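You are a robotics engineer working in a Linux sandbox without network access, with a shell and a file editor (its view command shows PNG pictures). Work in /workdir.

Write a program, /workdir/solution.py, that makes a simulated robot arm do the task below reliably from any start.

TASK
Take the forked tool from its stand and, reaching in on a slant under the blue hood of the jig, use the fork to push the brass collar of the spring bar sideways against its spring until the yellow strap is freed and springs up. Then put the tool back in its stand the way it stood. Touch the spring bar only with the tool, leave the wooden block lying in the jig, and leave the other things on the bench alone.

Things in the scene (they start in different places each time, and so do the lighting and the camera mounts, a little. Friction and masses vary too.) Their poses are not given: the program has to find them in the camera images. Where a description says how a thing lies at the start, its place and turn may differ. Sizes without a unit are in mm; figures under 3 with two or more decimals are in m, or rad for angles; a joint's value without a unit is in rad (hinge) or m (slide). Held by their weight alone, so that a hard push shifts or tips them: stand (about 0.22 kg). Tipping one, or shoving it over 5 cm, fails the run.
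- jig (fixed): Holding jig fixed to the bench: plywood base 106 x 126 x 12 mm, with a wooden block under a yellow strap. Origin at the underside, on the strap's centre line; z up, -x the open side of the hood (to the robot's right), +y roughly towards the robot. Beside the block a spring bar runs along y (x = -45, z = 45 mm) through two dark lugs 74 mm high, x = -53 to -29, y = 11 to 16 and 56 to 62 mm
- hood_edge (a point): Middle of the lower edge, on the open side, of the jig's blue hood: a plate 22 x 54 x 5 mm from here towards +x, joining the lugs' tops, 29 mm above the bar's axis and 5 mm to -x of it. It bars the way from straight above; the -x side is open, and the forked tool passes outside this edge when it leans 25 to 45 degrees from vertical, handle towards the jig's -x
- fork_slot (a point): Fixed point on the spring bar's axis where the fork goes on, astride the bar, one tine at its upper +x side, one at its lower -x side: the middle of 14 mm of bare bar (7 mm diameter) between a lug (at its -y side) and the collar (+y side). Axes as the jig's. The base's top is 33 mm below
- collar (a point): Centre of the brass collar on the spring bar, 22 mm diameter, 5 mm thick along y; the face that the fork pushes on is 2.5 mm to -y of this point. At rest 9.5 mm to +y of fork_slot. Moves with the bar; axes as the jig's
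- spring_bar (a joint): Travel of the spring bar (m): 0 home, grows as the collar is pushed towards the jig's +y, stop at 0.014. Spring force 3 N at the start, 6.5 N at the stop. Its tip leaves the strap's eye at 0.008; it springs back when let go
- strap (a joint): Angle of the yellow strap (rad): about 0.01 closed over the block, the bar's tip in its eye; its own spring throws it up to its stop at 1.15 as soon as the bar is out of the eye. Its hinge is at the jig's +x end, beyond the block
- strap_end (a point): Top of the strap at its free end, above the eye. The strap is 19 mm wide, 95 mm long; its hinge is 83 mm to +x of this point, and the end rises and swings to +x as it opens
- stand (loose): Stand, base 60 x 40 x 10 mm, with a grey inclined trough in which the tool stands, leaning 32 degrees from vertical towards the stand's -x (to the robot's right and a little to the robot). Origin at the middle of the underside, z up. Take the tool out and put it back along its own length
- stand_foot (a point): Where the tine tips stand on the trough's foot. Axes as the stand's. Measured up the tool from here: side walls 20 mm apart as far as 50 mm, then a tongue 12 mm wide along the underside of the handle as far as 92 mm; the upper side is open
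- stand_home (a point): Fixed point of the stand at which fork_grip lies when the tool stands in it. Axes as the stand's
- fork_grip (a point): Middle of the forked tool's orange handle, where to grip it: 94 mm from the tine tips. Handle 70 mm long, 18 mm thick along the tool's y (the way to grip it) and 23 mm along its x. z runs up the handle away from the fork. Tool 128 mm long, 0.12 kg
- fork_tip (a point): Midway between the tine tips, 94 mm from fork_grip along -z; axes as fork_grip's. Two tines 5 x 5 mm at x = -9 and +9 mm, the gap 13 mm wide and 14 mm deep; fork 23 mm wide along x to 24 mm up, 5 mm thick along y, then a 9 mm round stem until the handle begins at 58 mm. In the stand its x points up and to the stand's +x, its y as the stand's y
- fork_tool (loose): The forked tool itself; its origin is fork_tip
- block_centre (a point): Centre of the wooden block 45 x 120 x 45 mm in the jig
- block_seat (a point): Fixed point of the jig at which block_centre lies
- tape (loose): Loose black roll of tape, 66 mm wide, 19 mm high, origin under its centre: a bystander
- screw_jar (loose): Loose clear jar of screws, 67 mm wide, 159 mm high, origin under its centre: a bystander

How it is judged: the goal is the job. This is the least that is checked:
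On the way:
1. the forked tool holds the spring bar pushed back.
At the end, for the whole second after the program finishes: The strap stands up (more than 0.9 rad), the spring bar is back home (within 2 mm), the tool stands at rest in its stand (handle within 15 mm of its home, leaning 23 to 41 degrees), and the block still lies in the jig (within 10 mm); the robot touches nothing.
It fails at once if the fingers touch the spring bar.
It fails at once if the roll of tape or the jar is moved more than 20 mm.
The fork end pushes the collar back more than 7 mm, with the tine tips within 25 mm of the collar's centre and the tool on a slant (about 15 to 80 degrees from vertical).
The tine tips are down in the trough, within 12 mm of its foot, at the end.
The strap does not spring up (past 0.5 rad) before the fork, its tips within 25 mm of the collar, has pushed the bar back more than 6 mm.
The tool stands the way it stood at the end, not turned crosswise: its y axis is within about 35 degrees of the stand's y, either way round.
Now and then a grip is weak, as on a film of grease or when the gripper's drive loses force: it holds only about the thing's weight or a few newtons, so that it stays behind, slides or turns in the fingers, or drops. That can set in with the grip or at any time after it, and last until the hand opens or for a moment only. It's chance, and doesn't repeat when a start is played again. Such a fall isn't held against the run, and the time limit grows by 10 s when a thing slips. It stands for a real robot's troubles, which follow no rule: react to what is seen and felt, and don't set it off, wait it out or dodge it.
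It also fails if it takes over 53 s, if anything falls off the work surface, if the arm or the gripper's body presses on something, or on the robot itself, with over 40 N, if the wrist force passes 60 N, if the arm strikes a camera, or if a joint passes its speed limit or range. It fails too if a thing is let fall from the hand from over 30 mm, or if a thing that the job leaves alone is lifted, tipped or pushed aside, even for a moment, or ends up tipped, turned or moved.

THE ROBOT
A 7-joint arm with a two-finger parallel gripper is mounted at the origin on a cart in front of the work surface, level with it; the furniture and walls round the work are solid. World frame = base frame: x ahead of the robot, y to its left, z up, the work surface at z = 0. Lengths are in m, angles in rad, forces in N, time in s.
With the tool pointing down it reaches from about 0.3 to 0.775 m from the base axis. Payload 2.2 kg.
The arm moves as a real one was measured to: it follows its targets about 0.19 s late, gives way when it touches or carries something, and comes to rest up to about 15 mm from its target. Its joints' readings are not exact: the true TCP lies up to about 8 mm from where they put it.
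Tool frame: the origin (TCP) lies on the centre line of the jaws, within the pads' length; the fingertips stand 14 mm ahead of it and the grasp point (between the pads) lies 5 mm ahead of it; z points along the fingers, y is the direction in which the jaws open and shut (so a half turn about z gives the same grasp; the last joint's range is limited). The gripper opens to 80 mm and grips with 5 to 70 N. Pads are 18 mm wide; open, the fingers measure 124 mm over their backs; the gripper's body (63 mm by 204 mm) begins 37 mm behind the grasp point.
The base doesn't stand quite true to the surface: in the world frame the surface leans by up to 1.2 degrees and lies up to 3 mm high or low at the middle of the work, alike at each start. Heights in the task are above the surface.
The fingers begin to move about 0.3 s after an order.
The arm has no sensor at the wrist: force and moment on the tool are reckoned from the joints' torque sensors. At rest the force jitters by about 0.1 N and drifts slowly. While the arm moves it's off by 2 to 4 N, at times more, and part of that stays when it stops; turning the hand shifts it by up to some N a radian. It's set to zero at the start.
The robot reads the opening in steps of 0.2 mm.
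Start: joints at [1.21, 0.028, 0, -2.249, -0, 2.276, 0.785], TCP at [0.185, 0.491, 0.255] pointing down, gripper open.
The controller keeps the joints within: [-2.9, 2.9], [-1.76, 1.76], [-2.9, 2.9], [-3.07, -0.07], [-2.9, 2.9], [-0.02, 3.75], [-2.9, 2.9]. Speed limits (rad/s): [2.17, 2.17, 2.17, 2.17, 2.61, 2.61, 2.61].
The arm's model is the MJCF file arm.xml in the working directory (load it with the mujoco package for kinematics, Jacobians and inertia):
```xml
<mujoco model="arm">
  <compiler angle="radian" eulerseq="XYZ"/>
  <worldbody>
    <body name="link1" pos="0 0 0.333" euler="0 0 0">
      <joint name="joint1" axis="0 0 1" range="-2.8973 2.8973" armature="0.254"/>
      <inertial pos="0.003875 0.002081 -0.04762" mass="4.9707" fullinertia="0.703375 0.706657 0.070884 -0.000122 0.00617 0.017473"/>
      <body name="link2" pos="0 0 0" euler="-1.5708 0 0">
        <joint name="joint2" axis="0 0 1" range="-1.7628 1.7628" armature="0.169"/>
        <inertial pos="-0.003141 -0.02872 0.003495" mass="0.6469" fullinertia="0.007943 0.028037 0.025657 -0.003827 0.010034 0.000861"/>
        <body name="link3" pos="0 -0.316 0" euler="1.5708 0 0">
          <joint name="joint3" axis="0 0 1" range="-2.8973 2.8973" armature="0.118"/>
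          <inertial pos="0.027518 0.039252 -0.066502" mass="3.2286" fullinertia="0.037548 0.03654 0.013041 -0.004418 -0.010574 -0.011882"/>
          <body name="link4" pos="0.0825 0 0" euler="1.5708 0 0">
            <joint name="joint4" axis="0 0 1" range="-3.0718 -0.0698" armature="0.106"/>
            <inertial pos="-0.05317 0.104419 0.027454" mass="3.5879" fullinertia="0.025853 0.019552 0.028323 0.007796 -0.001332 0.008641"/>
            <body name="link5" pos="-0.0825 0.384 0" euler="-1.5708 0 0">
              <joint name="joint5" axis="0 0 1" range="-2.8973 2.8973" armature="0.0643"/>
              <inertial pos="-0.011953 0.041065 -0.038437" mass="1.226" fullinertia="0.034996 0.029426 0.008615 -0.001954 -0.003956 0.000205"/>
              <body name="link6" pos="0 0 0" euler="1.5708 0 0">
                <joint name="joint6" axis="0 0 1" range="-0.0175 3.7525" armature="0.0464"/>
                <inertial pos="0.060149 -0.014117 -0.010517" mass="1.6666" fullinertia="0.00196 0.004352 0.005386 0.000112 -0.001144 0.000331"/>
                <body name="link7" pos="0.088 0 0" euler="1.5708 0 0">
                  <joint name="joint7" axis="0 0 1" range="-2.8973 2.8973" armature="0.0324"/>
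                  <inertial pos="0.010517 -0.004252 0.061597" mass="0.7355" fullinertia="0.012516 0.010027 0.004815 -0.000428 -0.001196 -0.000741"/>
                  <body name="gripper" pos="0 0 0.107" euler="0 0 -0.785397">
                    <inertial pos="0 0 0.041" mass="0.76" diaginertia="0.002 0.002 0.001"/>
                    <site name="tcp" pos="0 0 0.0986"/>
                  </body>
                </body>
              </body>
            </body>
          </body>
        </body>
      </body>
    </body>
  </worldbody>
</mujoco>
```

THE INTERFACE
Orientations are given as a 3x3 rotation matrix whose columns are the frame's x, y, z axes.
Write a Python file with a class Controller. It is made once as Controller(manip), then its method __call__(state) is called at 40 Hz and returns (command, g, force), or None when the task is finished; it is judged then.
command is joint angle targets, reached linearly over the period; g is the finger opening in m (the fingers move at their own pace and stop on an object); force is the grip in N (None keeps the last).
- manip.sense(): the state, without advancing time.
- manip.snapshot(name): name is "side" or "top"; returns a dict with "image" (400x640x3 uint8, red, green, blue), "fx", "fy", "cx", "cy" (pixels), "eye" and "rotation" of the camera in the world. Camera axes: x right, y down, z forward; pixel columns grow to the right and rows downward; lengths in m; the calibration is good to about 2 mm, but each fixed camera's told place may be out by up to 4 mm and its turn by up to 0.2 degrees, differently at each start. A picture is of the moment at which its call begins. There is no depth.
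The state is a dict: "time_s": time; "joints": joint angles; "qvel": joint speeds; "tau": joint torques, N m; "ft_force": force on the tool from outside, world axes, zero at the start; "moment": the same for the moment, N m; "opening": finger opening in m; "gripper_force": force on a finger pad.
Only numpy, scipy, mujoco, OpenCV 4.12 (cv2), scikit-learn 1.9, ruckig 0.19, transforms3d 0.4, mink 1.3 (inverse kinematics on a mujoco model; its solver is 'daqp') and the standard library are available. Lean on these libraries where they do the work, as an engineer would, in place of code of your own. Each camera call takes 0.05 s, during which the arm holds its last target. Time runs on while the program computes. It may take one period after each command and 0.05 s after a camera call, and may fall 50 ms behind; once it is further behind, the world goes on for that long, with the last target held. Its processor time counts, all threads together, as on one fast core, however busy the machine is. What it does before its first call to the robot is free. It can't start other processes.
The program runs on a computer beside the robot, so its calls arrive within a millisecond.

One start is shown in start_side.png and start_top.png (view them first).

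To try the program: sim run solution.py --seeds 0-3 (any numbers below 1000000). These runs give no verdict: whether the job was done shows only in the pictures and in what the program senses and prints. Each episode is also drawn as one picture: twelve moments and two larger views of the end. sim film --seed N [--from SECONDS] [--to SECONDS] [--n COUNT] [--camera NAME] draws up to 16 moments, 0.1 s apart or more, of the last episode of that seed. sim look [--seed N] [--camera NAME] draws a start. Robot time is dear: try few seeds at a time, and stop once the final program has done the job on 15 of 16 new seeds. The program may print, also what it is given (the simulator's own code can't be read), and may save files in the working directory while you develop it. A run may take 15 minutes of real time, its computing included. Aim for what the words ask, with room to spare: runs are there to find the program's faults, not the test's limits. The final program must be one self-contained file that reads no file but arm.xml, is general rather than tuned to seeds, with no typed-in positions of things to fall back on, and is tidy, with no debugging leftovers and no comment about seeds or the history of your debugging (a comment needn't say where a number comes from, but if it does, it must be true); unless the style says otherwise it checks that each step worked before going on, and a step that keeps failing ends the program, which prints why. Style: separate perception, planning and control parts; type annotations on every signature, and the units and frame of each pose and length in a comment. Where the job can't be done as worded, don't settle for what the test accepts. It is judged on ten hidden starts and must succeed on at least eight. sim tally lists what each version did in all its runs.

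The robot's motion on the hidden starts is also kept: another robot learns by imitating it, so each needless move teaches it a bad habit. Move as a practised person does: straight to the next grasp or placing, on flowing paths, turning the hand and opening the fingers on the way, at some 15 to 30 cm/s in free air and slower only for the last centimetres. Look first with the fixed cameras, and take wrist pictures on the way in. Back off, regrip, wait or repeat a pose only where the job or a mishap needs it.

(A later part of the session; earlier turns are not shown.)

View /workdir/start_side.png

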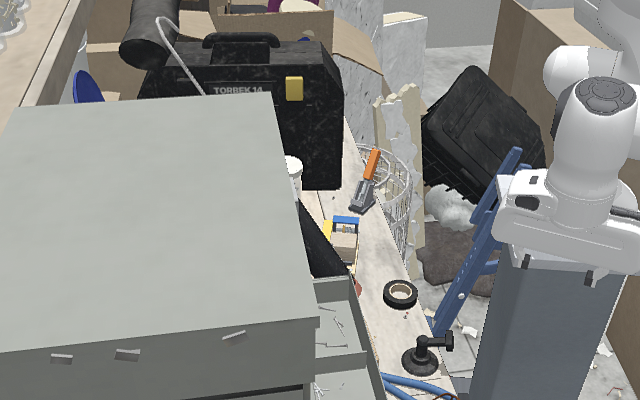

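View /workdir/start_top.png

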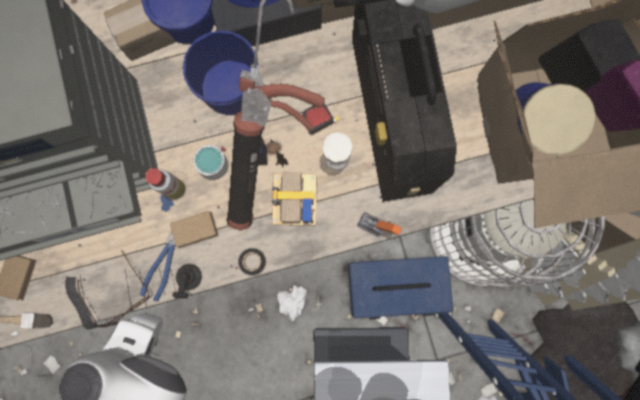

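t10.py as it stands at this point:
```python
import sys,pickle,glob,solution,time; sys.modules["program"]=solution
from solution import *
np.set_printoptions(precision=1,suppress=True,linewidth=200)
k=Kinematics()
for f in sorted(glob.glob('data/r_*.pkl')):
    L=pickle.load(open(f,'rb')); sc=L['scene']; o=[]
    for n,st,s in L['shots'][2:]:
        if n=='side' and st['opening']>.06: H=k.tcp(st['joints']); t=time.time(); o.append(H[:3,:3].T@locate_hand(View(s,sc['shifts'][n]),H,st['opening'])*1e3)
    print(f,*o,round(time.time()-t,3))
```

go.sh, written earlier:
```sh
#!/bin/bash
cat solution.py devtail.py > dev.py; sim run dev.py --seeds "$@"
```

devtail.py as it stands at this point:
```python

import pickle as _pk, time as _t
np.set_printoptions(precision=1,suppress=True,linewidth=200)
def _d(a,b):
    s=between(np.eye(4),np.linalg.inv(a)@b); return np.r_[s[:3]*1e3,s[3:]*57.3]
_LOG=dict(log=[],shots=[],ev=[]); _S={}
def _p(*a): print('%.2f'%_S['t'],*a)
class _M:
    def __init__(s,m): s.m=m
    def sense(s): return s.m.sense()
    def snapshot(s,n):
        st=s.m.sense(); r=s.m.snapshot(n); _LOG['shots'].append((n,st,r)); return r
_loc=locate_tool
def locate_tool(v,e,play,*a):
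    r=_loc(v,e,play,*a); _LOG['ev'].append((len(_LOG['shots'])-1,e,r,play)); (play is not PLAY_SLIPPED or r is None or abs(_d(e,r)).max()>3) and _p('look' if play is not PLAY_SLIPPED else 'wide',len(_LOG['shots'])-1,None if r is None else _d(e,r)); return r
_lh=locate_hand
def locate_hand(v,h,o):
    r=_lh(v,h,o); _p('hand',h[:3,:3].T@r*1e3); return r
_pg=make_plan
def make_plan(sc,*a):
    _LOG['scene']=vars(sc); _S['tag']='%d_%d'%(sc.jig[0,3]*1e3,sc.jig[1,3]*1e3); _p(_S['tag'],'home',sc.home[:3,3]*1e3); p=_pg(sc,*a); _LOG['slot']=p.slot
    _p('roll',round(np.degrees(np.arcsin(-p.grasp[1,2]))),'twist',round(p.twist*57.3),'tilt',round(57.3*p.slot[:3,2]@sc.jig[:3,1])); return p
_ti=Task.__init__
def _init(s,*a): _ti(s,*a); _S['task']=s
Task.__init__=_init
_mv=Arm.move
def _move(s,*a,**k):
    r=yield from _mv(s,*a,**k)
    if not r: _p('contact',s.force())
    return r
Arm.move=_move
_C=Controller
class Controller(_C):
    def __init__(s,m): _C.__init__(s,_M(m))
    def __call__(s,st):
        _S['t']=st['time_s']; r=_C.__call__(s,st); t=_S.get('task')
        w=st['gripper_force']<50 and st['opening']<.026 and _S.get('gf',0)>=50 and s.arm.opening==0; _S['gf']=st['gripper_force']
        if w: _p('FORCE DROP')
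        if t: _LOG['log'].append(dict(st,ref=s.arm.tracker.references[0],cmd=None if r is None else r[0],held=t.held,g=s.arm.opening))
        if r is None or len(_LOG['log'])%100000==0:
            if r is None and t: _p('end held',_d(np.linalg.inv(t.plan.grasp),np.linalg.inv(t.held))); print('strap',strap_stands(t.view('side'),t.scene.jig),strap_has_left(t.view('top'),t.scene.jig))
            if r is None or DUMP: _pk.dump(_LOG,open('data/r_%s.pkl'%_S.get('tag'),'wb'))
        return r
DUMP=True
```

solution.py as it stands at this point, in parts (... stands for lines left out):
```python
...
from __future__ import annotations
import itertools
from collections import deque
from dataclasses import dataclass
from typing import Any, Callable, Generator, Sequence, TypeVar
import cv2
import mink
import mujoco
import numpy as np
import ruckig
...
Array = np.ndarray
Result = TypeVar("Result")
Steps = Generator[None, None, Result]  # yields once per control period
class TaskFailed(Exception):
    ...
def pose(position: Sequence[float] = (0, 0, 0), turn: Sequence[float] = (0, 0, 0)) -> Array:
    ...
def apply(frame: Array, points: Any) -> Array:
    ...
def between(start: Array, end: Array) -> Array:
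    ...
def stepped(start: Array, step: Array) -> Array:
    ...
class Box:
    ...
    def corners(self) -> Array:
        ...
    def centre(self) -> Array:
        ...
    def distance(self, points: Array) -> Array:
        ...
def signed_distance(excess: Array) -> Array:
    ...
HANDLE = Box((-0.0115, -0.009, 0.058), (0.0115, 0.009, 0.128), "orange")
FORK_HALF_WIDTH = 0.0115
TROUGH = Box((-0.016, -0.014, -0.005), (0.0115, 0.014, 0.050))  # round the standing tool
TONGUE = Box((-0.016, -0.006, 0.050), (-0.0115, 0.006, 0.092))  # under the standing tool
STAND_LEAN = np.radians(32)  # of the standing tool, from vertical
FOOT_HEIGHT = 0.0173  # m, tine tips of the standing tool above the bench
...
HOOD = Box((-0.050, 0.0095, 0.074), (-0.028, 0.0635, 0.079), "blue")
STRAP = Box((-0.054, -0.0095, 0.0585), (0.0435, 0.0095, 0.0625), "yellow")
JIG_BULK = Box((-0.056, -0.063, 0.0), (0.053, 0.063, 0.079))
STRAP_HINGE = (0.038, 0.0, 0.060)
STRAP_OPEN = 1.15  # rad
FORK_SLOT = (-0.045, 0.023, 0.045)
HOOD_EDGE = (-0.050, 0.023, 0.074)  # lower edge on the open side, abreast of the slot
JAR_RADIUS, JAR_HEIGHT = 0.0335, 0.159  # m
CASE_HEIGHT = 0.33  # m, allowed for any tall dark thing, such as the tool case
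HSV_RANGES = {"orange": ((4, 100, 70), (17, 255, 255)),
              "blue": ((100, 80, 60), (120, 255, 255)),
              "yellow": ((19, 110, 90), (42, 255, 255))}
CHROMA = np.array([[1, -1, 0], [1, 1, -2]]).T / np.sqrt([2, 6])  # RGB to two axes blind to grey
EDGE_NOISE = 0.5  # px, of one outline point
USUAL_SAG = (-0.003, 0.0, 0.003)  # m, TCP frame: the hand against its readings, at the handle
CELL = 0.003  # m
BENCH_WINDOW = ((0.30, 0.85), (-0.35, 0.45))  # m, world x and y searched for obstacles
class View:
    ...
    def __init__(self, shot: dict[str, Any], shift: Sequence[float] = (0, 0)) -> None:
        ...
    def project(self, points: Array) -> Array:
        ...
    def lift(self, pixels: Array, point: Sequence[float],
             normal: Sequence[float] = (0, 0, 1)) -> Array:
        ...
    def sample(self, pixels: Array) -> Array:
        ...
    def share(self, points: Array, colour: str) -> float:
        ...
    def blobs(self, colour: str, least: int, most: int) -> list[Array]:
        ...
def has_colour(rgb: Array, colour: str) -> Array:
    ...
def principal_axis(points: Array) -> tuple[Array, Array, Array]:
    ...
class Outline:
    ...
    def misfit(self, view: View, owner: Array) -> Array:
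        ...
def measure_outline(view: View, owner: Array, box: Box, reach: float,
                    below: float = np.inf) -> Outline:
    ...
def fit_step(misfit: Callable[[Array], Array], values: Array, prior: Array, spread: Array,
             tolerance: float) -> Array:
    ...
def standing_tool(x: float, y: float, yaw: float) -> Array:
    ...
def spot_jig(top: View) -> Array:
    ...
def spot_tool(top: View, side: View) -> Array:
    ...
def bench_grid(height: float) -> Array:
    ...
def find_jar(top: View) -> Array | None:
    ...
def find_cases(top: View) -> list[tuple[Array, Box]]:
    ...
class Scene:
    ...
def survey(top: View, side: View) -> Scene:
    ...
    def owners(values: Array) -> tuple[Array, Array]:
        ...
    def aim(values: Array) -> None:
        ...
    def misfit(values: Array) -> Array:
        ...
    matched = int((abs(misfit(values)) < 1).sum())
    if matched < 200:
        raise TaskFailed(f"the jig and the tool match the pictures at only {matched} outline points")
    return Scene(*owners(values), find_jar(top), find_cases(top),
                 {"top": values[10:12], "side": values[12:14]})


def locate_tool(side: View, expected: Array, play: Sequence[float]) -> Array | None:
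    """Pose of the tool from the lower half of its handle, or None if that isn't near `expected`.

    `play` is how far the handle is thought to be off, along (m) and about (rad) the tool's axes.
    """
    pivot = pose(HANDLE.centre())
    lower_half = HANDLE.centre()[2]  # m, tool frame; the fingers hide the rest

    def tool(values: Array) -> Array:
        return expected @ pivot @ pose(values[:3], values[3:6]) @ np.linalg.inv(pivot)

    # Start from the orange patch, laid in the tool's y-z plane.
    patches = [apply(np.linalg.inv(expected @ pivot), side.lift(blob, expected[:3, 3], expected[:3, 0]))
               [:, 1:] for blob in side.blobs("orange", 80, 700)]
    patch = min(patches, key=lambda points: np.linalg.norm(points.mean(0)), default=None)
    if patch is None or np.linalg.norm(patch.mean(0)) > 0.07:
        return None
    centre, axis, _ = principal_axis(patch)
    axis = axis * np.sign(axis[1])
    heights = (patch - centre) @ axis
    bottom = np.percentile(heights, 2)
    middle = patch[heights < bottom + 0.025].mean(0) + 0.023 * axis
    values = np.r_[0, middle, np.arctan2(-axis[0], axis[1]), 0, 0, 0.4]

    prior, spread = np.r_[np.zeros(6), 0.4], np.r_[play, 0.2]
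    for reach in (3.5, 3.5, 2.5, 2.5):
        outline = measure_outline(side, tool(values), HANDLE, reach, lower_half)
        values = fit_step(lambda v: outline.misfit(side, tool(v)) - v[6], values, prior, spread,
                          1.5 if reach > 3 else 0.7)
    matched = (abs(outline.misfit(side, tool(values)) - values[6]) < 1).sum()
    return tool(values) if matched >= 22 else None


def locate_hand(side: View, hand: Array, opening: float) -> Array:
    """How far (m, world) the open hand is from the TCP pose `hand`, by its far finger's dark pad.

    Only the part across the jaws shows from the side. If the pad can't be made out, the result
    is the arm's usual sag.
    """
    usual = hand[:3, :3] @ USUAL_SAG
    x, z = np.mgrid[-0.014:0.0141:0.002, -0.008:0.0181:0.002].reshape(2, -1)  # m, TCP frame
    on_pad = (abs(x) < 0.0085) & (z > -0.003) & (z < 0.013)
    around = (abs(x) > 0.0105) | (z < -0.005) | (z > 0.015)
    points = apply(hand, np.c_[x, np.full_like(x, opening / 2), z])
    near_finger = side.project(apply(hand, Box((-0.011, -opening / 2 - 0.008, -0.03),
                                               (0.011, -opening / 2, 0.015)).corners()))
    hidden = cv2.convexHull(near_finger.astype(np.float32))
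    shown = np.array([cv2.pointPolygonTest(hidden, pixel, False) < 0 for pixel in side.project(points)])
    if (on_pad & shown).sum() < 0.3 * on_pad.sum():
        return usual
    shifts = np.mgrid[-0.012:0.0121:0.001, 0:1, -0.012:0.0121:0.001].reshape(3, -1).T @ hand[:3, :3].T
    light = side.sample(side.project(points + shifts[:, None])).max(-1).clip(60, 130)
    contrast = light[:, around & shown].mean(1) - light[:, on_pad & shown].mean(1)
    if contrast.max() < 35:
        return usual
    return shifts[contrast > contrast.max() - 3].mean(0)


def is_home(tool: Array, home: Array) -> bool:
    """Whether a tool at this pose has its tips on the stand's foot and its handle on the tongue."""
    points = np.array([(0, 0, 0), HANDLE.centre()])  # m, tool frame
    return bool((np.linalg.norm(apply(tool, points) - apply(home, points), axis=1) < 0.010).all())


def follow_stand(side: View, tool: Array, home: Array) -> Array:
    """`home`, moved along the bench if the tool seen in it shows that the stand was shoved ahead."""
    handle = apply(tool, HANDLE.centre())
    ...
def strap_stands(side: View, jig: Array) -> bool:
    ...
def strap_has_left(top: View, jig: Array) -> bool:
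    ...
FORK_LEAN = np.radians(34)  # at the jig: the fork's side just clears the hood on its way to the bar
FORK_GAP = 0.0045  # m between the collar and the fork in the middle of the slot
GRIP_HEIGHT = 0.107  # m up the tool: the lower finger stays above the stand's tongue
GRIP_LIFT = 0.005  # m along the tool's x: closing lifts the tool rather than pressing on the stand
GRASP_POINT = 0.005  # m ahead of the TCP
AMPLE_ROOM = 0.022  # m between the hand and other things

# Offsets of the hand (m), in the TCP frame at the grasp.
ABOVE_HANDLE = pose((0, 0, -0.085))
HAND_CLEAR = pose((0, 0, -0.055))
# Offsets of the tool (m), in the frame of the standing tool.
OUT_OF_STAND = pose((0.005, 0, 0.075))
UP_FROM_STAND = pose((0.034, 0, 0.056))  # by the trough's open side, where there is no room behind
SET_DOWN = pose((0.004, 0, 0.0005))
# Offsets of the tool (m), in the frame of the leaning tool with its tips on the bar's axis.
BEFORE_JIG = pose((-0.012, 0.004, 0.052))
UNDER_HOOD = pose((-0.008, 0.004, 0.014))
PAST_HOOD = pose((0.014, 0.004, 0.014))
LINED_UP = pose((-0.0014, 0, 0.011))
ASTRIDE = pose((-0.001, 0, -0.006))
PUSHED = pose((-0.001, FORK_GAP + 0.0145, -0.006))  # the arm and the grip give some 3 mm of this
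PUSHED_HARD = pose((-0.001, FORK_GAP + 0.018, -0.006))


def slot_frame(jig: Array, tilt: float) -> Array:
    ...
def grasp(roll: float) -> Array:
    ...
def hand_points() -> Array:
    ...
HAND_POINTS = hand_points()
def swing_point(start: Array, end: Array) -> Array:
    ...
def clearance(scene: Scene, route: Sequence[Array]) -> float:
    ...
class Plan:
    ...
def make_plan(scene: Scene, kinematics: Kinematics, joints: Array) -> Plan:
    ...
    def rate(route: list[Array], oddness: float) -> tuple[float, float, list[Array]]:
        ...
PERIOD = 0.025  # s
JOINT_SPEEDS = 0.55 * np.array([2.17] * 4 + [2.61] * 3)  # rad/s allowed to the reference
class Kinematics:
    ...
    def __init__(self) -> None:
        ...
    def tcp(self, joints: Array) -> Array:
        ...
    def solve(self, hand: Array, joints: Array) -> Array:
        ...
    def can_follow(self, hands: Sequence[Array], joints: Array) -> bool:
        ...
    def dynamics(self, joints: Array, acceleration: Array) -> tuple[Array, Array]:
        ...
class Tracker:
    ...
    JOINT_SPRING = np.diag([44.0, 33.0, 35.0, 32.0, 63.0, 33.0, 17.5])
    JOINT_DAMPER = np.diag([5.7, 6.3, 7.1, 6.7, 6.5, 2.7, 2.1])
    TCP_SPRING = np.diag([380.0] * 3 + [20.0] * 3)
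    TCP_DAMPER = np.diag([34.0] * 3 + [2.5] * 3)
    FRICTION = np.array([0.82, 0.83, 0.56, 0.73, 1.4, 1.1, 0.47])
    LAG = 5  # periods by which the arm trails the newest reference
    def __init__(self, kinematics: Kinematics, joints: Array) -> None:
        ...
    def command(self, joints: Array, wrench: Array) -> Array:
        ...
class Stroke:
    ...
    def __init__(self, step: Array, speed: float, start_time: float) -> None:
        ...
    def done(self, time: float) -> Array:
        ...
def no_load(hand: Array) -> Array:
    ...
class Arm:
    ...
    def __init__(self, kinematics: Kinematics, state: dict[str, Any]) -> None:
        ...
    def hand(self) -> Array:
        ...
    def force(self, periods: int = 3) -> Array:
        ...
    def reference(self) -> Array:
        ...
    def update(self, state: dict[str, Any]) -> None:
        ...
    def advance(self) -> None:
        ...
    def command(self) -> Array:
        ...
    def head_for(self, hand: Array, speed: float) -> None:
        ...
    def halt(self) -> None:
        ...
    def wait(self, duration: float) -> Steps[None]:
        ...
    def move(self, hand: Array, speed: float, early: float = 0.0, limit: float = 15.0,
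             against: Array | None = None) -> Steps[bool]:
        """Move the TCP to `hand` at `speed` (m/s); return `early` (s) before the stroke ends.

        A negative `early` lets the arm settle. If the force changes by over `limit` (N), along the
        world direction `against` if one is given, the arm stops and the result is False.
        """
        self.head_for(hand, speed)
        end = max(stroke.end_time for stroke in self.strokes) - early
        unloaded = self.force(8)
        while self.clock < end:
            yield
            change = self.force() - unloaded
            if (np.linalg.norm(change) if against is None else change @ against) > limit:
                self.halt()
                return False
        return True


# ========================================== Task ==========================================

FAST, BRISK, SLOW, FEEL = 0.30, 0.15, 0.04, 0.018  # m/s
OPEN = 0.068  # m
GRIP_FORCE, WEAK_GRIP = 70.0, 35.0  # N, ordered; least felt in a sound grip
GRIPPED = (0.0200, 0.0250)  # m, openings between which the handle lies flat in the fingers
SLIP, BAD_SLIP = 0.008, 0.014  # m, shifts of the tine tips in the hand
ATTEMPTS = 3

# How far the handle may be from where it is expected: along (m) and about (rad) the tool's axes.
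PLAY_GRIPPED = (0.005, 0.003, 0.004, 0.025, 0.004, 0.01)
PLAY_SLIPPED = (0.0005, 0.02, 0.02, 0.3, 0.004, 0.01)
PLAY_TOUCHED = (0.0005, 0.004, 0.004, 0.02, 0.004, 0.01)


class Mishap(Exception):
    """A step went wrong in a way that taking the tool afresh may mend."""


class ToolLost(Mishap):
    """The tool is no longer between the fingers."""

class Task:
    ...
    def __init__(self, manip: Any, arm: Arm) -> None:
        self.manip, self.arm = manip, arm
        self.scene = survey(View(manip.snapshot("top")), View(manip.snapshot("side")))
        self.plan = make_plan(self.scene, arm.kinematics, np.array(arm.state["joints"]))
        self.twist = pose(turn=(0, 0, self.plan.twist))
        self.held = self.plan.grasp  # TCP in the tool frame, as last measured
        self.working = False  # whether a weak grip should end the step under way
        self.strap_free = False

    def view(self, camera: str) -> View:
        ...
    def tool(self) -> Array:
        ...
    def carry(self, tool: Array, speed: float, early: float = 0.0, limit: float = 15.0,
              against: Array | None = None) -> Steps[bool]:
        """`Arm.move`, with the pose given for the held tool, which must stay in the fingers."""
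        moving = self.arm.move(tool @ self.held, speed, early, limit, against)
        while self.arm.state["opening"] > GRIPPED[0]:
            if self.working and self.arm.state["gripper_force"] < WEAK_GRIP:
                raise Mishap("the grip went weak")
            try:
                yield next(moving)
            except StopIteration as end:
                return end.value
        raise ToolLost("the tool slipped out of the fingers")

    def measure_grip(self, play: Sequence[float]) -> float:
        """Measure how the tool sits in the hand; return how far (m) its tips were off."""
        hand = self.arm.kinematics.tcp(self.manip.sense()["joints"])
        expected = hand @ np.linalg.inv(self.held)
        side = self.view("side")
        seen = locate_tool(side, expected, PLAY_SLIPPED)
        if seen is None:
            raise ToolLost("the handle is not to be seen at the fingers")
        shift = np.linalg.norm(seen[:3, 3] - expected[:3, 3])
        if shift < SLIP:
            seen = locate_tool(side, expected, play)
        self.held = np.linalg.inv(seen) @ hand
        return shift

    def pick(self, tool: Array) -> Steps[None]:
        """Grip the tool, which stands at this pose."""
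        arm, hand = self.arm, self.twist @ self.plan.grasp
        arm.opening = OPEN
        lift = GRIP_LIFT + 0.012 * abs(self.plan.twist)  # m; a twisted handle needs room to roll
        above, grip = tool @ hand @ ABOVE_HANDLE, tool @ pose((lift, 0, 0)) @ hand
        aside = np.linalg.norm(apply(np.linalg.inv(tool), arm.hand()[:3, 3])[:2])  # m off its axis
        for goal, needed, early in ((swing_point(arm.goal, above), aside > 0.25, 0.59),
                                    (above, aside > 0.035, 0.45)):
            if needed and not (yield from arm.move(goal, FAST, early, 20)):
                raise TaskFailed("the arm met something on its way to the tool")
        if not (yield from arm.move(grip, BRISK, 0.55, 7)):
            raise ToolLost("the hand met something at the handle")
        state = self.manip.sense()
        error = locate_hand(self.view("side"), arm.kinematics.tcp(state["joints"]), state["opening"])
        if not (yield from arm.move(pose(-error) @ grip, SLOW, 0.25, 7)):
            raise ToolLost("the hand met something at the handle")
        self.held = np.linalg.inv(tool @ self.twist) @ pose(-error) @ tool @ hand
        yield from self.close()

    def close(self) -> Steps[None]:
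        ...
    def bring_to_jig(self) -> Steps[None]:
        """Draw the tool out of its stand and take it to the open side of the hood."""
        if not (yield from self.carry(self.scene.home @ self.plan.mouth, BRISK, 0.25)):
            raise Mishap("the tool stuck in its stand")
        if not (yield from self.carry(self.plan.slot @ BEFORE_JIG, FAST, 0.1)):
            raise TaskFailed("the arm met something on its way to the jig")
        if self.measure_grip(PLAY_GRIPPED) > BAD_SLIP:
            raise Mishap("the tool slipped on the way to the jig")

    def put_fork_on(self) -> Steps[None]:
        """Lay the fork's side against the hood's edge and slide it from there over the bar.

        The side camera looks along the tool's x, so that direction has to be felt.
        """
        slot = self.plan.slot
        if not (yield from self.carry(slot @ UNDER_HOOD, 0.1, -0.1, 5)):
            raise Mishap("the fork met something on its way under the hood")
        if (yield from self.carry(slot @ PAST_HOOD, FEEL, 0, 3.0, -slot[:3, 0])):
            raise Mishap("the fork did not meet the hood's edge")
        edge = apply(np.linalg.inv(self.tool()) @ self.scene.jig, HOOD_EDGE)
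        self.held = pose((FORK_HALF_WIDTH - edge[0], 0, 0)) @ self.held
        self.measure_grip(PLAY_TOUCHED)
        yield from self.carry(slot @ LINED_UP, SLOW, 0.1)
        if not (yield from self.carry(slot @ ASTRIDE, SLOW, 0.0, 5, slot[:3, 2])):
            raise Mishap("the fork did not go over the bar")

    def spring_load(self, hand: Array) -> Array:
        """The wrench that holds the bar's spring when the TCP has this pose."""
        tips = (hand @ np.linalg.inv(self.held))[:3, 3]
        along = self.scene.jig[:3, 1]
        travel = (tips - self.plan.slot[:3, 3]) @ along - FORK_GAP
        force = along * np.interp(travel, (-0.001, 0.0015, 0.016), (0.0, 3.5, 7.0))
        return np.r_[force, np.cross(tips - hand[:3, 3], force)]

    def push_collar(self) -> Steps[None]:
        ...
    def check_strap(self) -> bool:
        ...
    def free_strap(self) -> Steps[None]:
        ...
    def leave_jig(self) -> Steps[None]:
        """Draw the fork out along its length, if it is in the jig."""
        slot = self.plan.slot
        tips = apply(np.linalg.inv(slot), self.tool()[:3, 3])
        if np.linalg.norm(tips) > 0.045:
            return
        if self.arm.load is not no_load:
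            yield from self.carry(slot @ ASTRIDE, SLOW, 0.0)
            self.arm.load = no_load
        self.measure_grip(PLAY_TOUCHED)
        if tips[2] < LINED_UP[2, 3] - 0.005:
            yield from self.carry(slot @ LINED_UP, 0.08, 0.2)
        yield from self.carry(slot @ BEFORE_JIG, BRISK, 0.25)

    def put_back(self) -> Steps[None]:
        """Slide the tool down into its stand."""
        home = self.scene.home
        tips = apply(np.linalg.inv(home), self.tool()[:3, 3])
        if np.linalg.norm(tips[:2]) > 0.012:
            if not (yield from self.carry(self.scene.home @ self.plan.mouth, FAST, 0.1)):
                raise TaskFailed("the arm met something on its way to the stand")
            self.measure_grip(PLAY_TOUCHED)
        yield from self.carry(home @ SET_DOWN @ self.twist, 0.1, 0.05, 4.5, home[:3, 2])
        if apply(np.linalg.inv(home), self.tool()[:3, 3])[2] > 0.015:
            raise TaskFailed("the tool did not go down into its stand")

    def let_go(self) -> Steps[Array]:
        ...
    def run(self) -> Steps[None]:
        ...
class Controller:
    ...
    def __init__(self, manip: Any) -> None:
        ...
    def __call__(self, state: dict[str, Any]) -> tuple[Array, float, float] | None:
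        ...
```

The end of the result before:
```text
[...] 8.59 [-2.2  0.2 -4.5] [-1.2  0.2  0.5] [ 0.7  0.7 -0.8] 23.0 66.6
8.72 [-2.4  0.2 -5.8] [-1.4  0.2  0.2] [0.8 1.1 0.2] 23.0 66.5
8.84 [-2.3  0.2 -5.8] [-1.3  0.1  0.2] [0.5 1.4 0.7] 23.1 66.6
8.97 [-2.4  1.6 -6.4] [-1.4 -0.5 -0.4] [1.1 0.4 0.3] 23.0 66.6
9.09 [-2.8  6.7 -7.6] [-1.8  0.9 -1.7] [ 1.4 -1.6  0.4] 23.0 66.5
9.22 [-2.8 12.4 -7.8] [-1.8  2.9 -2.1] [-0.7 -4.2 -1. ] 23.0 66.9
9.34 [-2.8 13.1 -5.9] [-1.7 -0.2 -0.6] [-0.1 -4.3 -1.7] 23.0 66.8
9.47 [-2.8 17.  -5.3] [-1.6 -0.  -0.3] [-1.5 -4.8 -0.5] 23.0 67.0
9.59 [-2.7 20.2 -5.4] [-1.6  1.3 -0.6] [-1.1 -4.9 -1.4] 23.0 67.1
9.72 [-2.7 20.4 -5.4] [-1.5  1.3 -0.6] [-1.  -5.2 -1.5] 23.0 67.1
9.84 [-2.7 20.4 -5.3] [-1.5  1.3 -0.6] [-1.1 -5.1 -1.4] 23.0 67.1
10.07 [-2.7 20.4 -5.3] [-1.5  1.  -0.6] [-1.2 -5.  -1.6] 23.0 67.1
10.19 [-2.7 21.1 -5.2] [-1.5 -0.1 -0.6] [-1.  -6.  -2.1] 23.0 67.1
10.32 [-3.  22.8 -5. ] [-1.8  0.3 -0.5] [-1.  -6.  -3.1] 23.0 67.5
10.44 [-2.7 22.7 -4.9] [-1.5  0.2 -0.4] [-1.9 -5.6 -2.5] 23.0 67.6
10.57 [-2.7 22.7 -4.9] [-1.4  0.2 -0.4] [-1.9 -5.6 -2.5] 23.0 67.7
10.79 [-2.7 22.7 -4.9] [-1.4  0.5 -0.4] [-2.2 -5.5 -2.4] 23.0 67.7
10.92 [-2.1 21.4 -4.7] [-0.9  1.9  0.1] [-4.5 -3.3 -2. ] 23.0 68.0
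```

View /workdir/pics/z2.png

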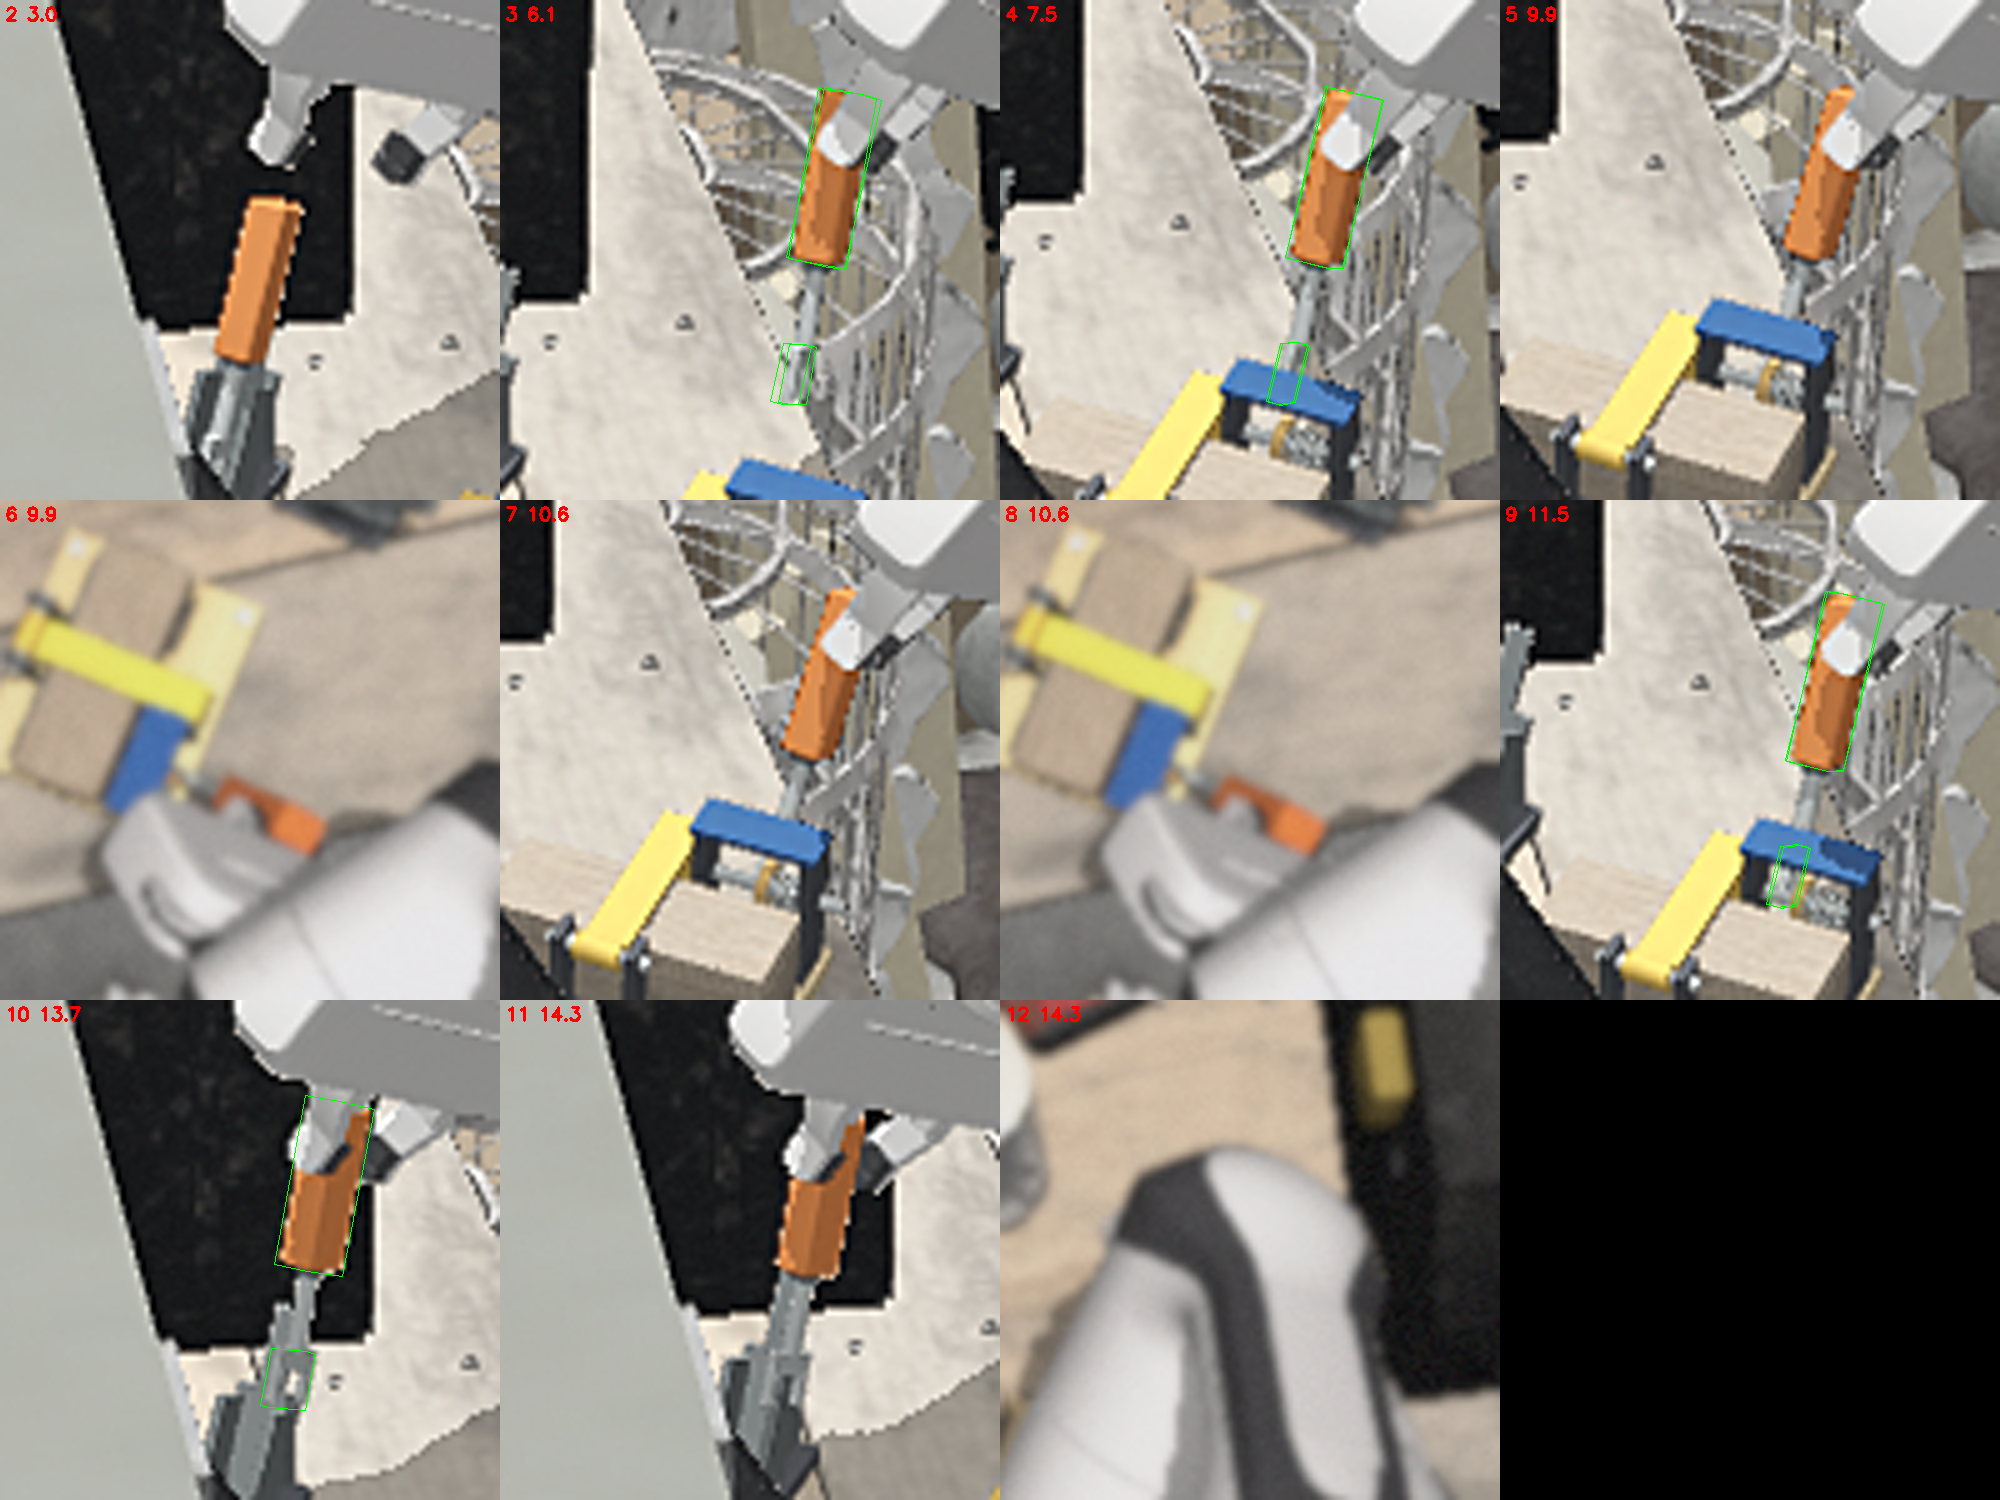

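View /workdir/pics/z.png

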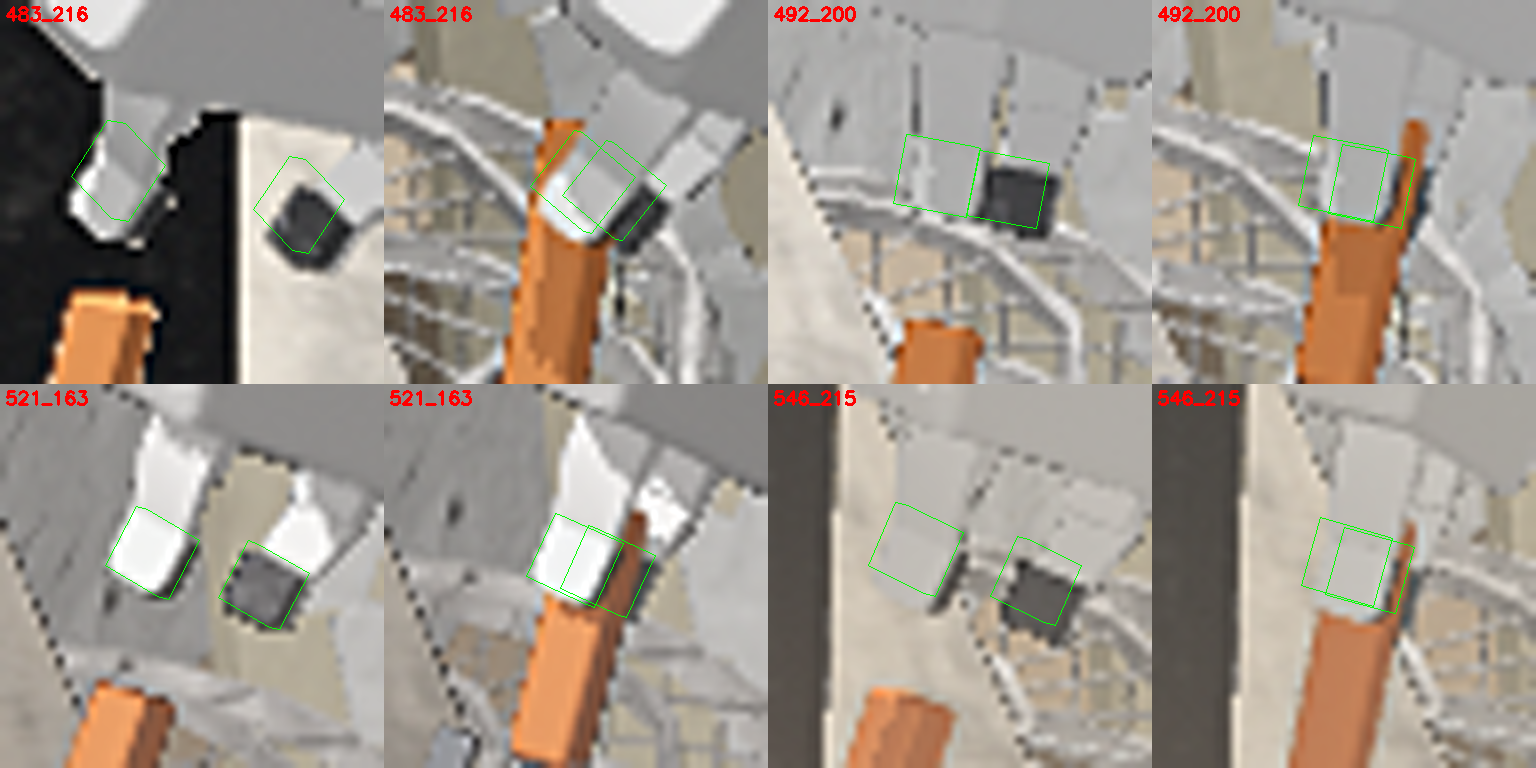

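```bash
cd /workdir; python - <<'E'
s=open('solution.py').read()
def rep(a,b):
    global s
    assert s.count(a)==1,(a,s.count(a)); s=s.replace(a,b)
def section(a,b,new):
    global s
    i=s.index(a); j=s.index(b,i); s=s[:i]+new+s[j:]
section('def locate_hand','def is_home','''def locate_hand(side: View, hand: Array, opening: float) -> Array:
    """How far (m, world) the open hand is from the TCP pose `hand`, by its fingertips.

    The far finger shows its dark pad, the near finger its light back. Only the error across the
    jaws shows from the side. If neither stands out, the result is the arm's usual sag.
    """
    x, z = np.mgrid[-0.014:0.0141:0.002, -0.008:0.0201:0.002].reshape(2, -1)  # m, TCP frame
    far, near = (apply(hand, np.c_[x, np.full_like(x, y), z]) for y in (opening / 2, -opening / 2 - 0.008))
    near_finger = Box((-0.011, -opening / 2 - 0.008, -0.03), (0.011, -opening / 2, 0.015))
    hidden = cv2.convexHull(side.project(apply(hand, near_finger.corners())).astype(np.float32))
    shown = np.array([cv2.pointPolygonTest(hidden, pixel, False) < 0 for pixel in side.project(far)])
    tip = (abs(x) < 0.0085) & (z > -0.003) & (z < 0.013)
    beside = (abs(x) > 0.0105) | (z > 0.015)
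    shifts = np.mgrid[-0.014:0.0141:0.001, 0:1, -0.010:0.0141:0.001].reshape(3, -1).T @ hand[:3, :3].T

    def lightness(points: Array) -> Array:
        """Mean lightness of the points (m, world) under each shift."""
        moved = side.project(points.mean(0) + shifts) - side.project(points.mean(0))
        return side.sample(side.project(points) + moved[:, None]).max(-1).clip(60, 145).mean(1)

    contrast = np.maximum(lightness(near[tip]) - lightness(near[beside]) - 20, 0)
    if (tip & shown).sum() > 0.3 * tip.sum():
        contrast += lightness(far[(beside | (z < -0.005)) & shown]) - lightness(far[tip & shown])
    if contrast.max() < 25:
        return hand[:3, :3] @ USUAL_SAG
    return shifts[contrast > contrast.max() - 3].mean(0)


''')
rep('''def locate_tool(side: View, expected: Array, play: Sequence[float]) -> Array | None:''','''def locate_tool(side: View, expected: Array, play: float) -> Array | None:''')
rep('''    `play` is how far the handle is thought to be off, along (m) and about (rad) the tool's axes.
''','''    The side camera looks along the tool's x, so the tool is taken to lie in the expected y-z
    plane. `play` (rad) is how far it is thought to have turned in that plane.
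''')
rep("pose(values[:3], values[3:6])","pose((0, values[0], values[1]), (values[2], 0, 0))")
rep("values = np.r_[0, middle, np.arctan2(-axis[0], axis[1]), 0, 0, 0.4]","values = np.r_[middle, np.arctan2(-axis[0], axis[1]), 0.4]")
rep("    prior, spread = np.r_[np.zeros(6), 0.4], np.r_[play, 0.2]","    # Shifts along y and z (m), turn (rad), and how much (px) smaller than its box the handle looks.\n    prior, spread = np.array([0, 0, 0, 0.4]), np.array([0.02, 0.02, play, 0.2])")
rep("- v[6]","- v[3]"); rep("- values[6]) < 1","- values[3]) < 1")
section('# How far the handle may be','class Mishap','''STEADY, LOOSE = 0.02, 0.3  # rad, the tool's play in a sound grip and after a slip


''')
rep('SLIP, BAD_SLIP = 0.008, 0.014  # m, shifts of the tine tips in the hand\n','')
s=s.replace('PLAY_SLIPPED','LOOSE')
section('    def measure_grip','    def pick','''    def measure_grip(self) -> tuple[float, float]:
        """Measure how the tool sits in the hand; return how far it has slid (m) and turned (rad)."""
        hand = self.arm.kinematics.tcp(self.manip.sense()["joints"])
        expected = hand @ np.linalg.inv(self.held)
        side = self.view("side")
        seen = locate_tool(side, expected, LOOSE)
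        if seen is not None and np.linalg.norm(between(expected, seen)[3:]) < 0.09:
            seen = locate_tool(side, expected, STEADY)
        if seen is None:
            raise ToolLost("the handle is not to be seen at the fingers")
        self.held = np.linalg.inv(seen) @ hand
        change = between(expected, seen)
        return abs(change[:3] @ expected[:3, 2]), np.linalg.norm(change[3:])

''')
rep('''        if self.measure_grip(PLAY_GRIPPED) > BAD_SLIP:
''','''        slid, turned = self.measure_grip()
        if slid > 0.010 or turned > 0.15:
''')
section('''        if (yield from self.carry(slot @ PAST_HOOD''','''        yield from self.carry(slot @ LINED_UP, SLOW''','''        edge = yield from self.feel_for_hood()
        self.held = pose((FORK_HALF_WIDTH - edge, 0, 0)) @ self.held
        self.measure_grip()
''')
rep('''    def spring_load''','''    def feel_for_hood(self) -> Steps[float]:
        """Move the fork sideways until the hood stops it; return the edge's x (m, tool frame).

        The force reading also jumps when joints reverse, so a touch counts only if the arm stalls.
        """
        slot = self.plan.slot
        for _ in range(3):
            if (yield from self.carry(slot @ PAST_HOOD, FEEL, 0.0, 3.0, -slot[:3, 0], 0.3)):
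                break
            edge = apply(np.linalg.inv(self.tool()) @ self.scene.jig, HOOD_EDGE)[0]
            yield from self.arm.wait(0.15)
            if between(self.tool(), self.arm.goal @ np.linalg.inv(self.held))[:3] @ slot[:3, 0] > 0.0009:
                return edge
        raise Mishap("the fork did not meet the hood's edge")

    def spring_load''')
s=s.replace('self.measure_grip(PLAY_TOUCHED)','self.measure_grip()')
rep('''        if np.linalg.norm(tips[:2]) > 0.012:
''','''        if np.linalg.norm(tips[:2]) > 0.012:
            # Across the jaws, the readings at the stand are best matched by those of the grasp.
            self.held = pose((self.taken[0, 3] - self.held[0, 3], 0, 0)) @ self.held
''')
rep('''        self.held = np.linalg.inv(tool @ self.twist) @ pose(-error) @ tool @ hand
''','''        self.held = self.taken = np.linalg.inv(tool @ self.twist) @ pose(-error) @ tool @ hand
''')
rep('''        self.working = False  #''','''        self.taken = self.held  # the same, as it was at the grasp
        self.working = False  #''')
s=s.replace('''             against: Array | None = None) -> Steps[bool]:
        """Move the TCP''','''             against: Array | None = None, blind: float = 0.0) -> Steps[bool]:
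        """Move the TCP''').replace('''              against: Array | None = None) -> Steps[bool]:
        """`Arm.move`''','''              against: Array | None = None, blind: float = 0.0) -> Steps[bool]:
        """`Arm.move`''')
rep('early, limit, against)','early, limit, against, blind)')
rep('''        world direction `against` if one is given, the arm stops and the result is False.
''','''        world direction `against` if one is given, the arm stops and the result is False. The
        change counts from `blind` (s) after the start.
''')
rep('''        unloaded = self.force(8)
        while self.clock < end:
            yield
''','''        unloaded, watch = self.force(8), self.clock + blind
        while self.clock < end:
            yield
            if self.clock < watch:
                unloaded = self.force()
''')
rep('carry(slot @ UNDER_HOOD, 0.1, -0.1, 5)','carry(slot @ UNDER_HOOD, 0.1, 0.05, 6)')
rep('UNDER_HOOD = pose((-0.008','UNDER_HOOD = pose((-0.007'); rep('PAST_HOOD = pose((0.014','PAST_HOOD = pose((0.016')
rep('SET_DOWN = pose((0.004,','SET_DOWN = pose((0.0045,')
open('solution.py','w').write(s)
d=open('devtail.py').read()
d=d.replace('PLAY_SLIPPED','LOOSE').replace("max()>3)","max()>4.5)")
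d=d.replace("_mv=Arm.move","""_fh=Task.feel_for_hood
def _feel(s):
    e=yield from _fh(s); _p('hood x err %.1f stall %.1f'%((FORK_HALF_WIDTH-e)*1e3,1e3*between(s.tool(),s.arm.goal@np.linalg.inv(s.held))[:3]@s.plan.slot[:3,0])); return e
Task.feel_for_hood=_feel
_mv=Arm.move""")
open('devtail.py','w').write(d)
E
python t10.py; ./go.sh 12,14,15 | grep -v drawn
```

```text
data/r_477_149.pkl [-2.  -0.   0.5] [-1.3 -0.   0.4] [-1.3  0.   0.4] [-1.   0.   0.5] 0.025
data/r_480_207.pkl [-5.   0.  -0.7] [-5.   0.  -0.7] [-5.  -0.  -0.7] [-5.   0.  -0.7] 0.023
data/r_480_221.pkl [-6.3 -0.   4.4] [-6.8  0.   4.4] 0.022
data/r_483_216.pkl [-6.8 -0.   3.2] 0.026
data/r_486_209.pkl [-3.5  0.   4. ] [-3.2  0.   3.6] [-3.2  0.   3.6] [-3.5  0.   3.5] 0.02
data/r_492_200.pkl [-4.3 -0.   2.4] [-4.   0.   2.5] [-4.5  0.   2.5] 0.019
data/r_509_117.pkl [-1.5 -0.   3.5] [-1.2 -0.   3.4] 0.019
data/r_521_163.pkl [-3.4  0.   1.9] [-3.5  0.   1.8] [-3.5 -0.   1.8] 0.022
data/r_530_220.pkl [-1.8  0.   6.6] [-2.  -0.   6.5] 0.021
data/r_546_215.pkl [-5.5  0.   4.8] [-6.   0.   4.5] [-6.   0.   4.5] 0.023
data/r_565_202.pkl [-6.5 -0.   3.5] [-6.5  0.   3.5] 0.023
data/r_569_87.pkl [-2.2  0.   7. ] [-2.2 -0.   7. ] 0.021
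data/r_570_208.pkl [-5.2  0.   1.4] [-5.2 -0.   1.4] 0.022
data/r_597_188.pkl [-2.5  0.   2. ] [-2.7  0.   2. ] 0.016
seed 12: ran (35.78 s, 0.16 s of it while the program computed)
  peaks (forces smoothed over 0.04 s; joint_speed as a share of its limit): {'wrist_N': 18.84, 'joint_speed': 0.79}
  printed:
    0.00 483_216 home [583.3 115.1  17.8]
    0.00 roll 25 twist -20 tilt 0
    2.98 hand [-6.8  0.   3.2]
    6.06 wide 3 [ 0.  -3.2  2.7  6.3 -0.  -0. ]
    7.88 contact [-0.6 -1.5 -2.4]
    8.03 hood x err 2.8 stall 5.0
    8.03 look 4 [ 0.  -2.4  0.8 -0.5  0.   0. ]
    Mishap: the strap stayed down.
    12.03 look 9 [ 0.  -0.7  0.3 -0.5  0.   0. ]
    14.33 wide 10 [-0.   7.1 -2.9  1.7  0.   0. ]
    14.33 look 10 [ 0.   5.6 -2.9  0.6  0.   0. ]
    16.91 wide 11 [  0.   -3.2  -0.4 -11.7  -0.    0. ]
    16.91 wide 11 [  0.   -3.2  -0.4 -11.7  -0.    0. ]
    17.36 hand [-3.9 -0.   3.7]
    Mishap: the fingers did not close firmly on the handle.
    21.83 hand [-8. -0.  3.]
    24.91 wide 19 [ 0.  -9.4  0.6 -5.3  0.   0. ]
    26.43 contact [-0.5 -1.3 -1.9]
    26.58 hood x err -0.4 stall 3.8
    26.58 look 20 [-0.  -0.  -0.6 -0.4  0.   0. ]
    29.76 look 22 [ 0.  -0.1  0.1  0.1  0.   0. ]
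    31.88 wide 23 [ 0.   9.2 -2.   3.1  0.   0. ]
    31.88 look 23 [ 0.   6.5 -2.   1.1  0.   0. ]
    32.81 contact [-9.6  9.4  9.6]
    34.33 contact [-9.6  0.4  1.4]
    34.33 wide 24 [ -0.   -6.    6.2 -14.9  -0.   -0. ]
    34.33 wide 24 [ -0.   -6.    6.2 -14.9  -0.   -0. ]
    Stopped: the job was not done after 3 attempts.
    34.33 end held [ 0.   2.6 -8.7 -4.5 -0.  -0. ]
    strap True True
seed 14: ran (16.36 s, 0.18 s of it while the program computed)
  peaks (forces smoothed over 0.04 s; joint_speed as a share of its limit): {'wrist_N': 5.04, 'joint_speed': 0.56}
  printed:
    0.00 527_226 home [544.4 106.6  18. ]
    0.00 roll 15 twist 0 tilt 0
    2.91 hand [-5.   0.   4.5]
    5.58 look 3 [-0.  -3.7 -2.  -0.3  0.   0. ]
    7.11 contact [-1.3 -1.5 -4.2]
    7.26 hood x err -0.1 stall 4.1
    7.26 look 4 [ 0.  -0.3  0.4 -0.3  0.   0. ]
    10.46 look 6 [ 0.  -1.6 -0.1 -0.5 -0.  -0. ]
    12.21 look 7 [ 0.   1.4 -0.4  0.4  0.  -0. ]
    14.91 end held [ 0.  -0.5 -7.7 -0.7  0.  -0. ]
    strap True True
seed 15: ran (19.7 s, 0.17 s of it while the program computed)
  peaks (forces smoothed over 0.04 s; joint_speed as a share of its limit): {'wrist_N': 5.84, 'joint_speed': 0.38}
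  printed:
    0.00 574_199 home [453.8 114.6  16.5]
    0.00 roll 0 twist 0 tilt 0
    2.83 hand [-3.  0.  3.]
    4.08 FORCE DROP
    Mishap: the grip went weak.
    5.80 wide 3 [ 0.  -0.1 -9.1 -0.4  0.  -0. ]
    6.25 hand [-3.  0.  3.]
    8.95 look 7 [ 0.   1.3 -1.3  0.1  0.   0. ]
    10.38 contact [-2.3 -5.1 -1.8]
    10.53 hood x err -4.6 stall 6.7
    10.53 look 8 [0.  2.1 0.3 0.1 0.  0. ]
    13.78 look 11 [ 0.  -0.4 -0.  -0.2 -0.  -0. ]
    15.57 look 12 [ 0.  -3.9 -2.2  0.1 -0.   0. ]
    18.25 wide 13 [ 0.   2.1 -8.1  1.  -0.   0. ]
    18.25 end held [ 0.   2.1 -6.2  0.1  0.   0. ]
    strap False True
3 run
```

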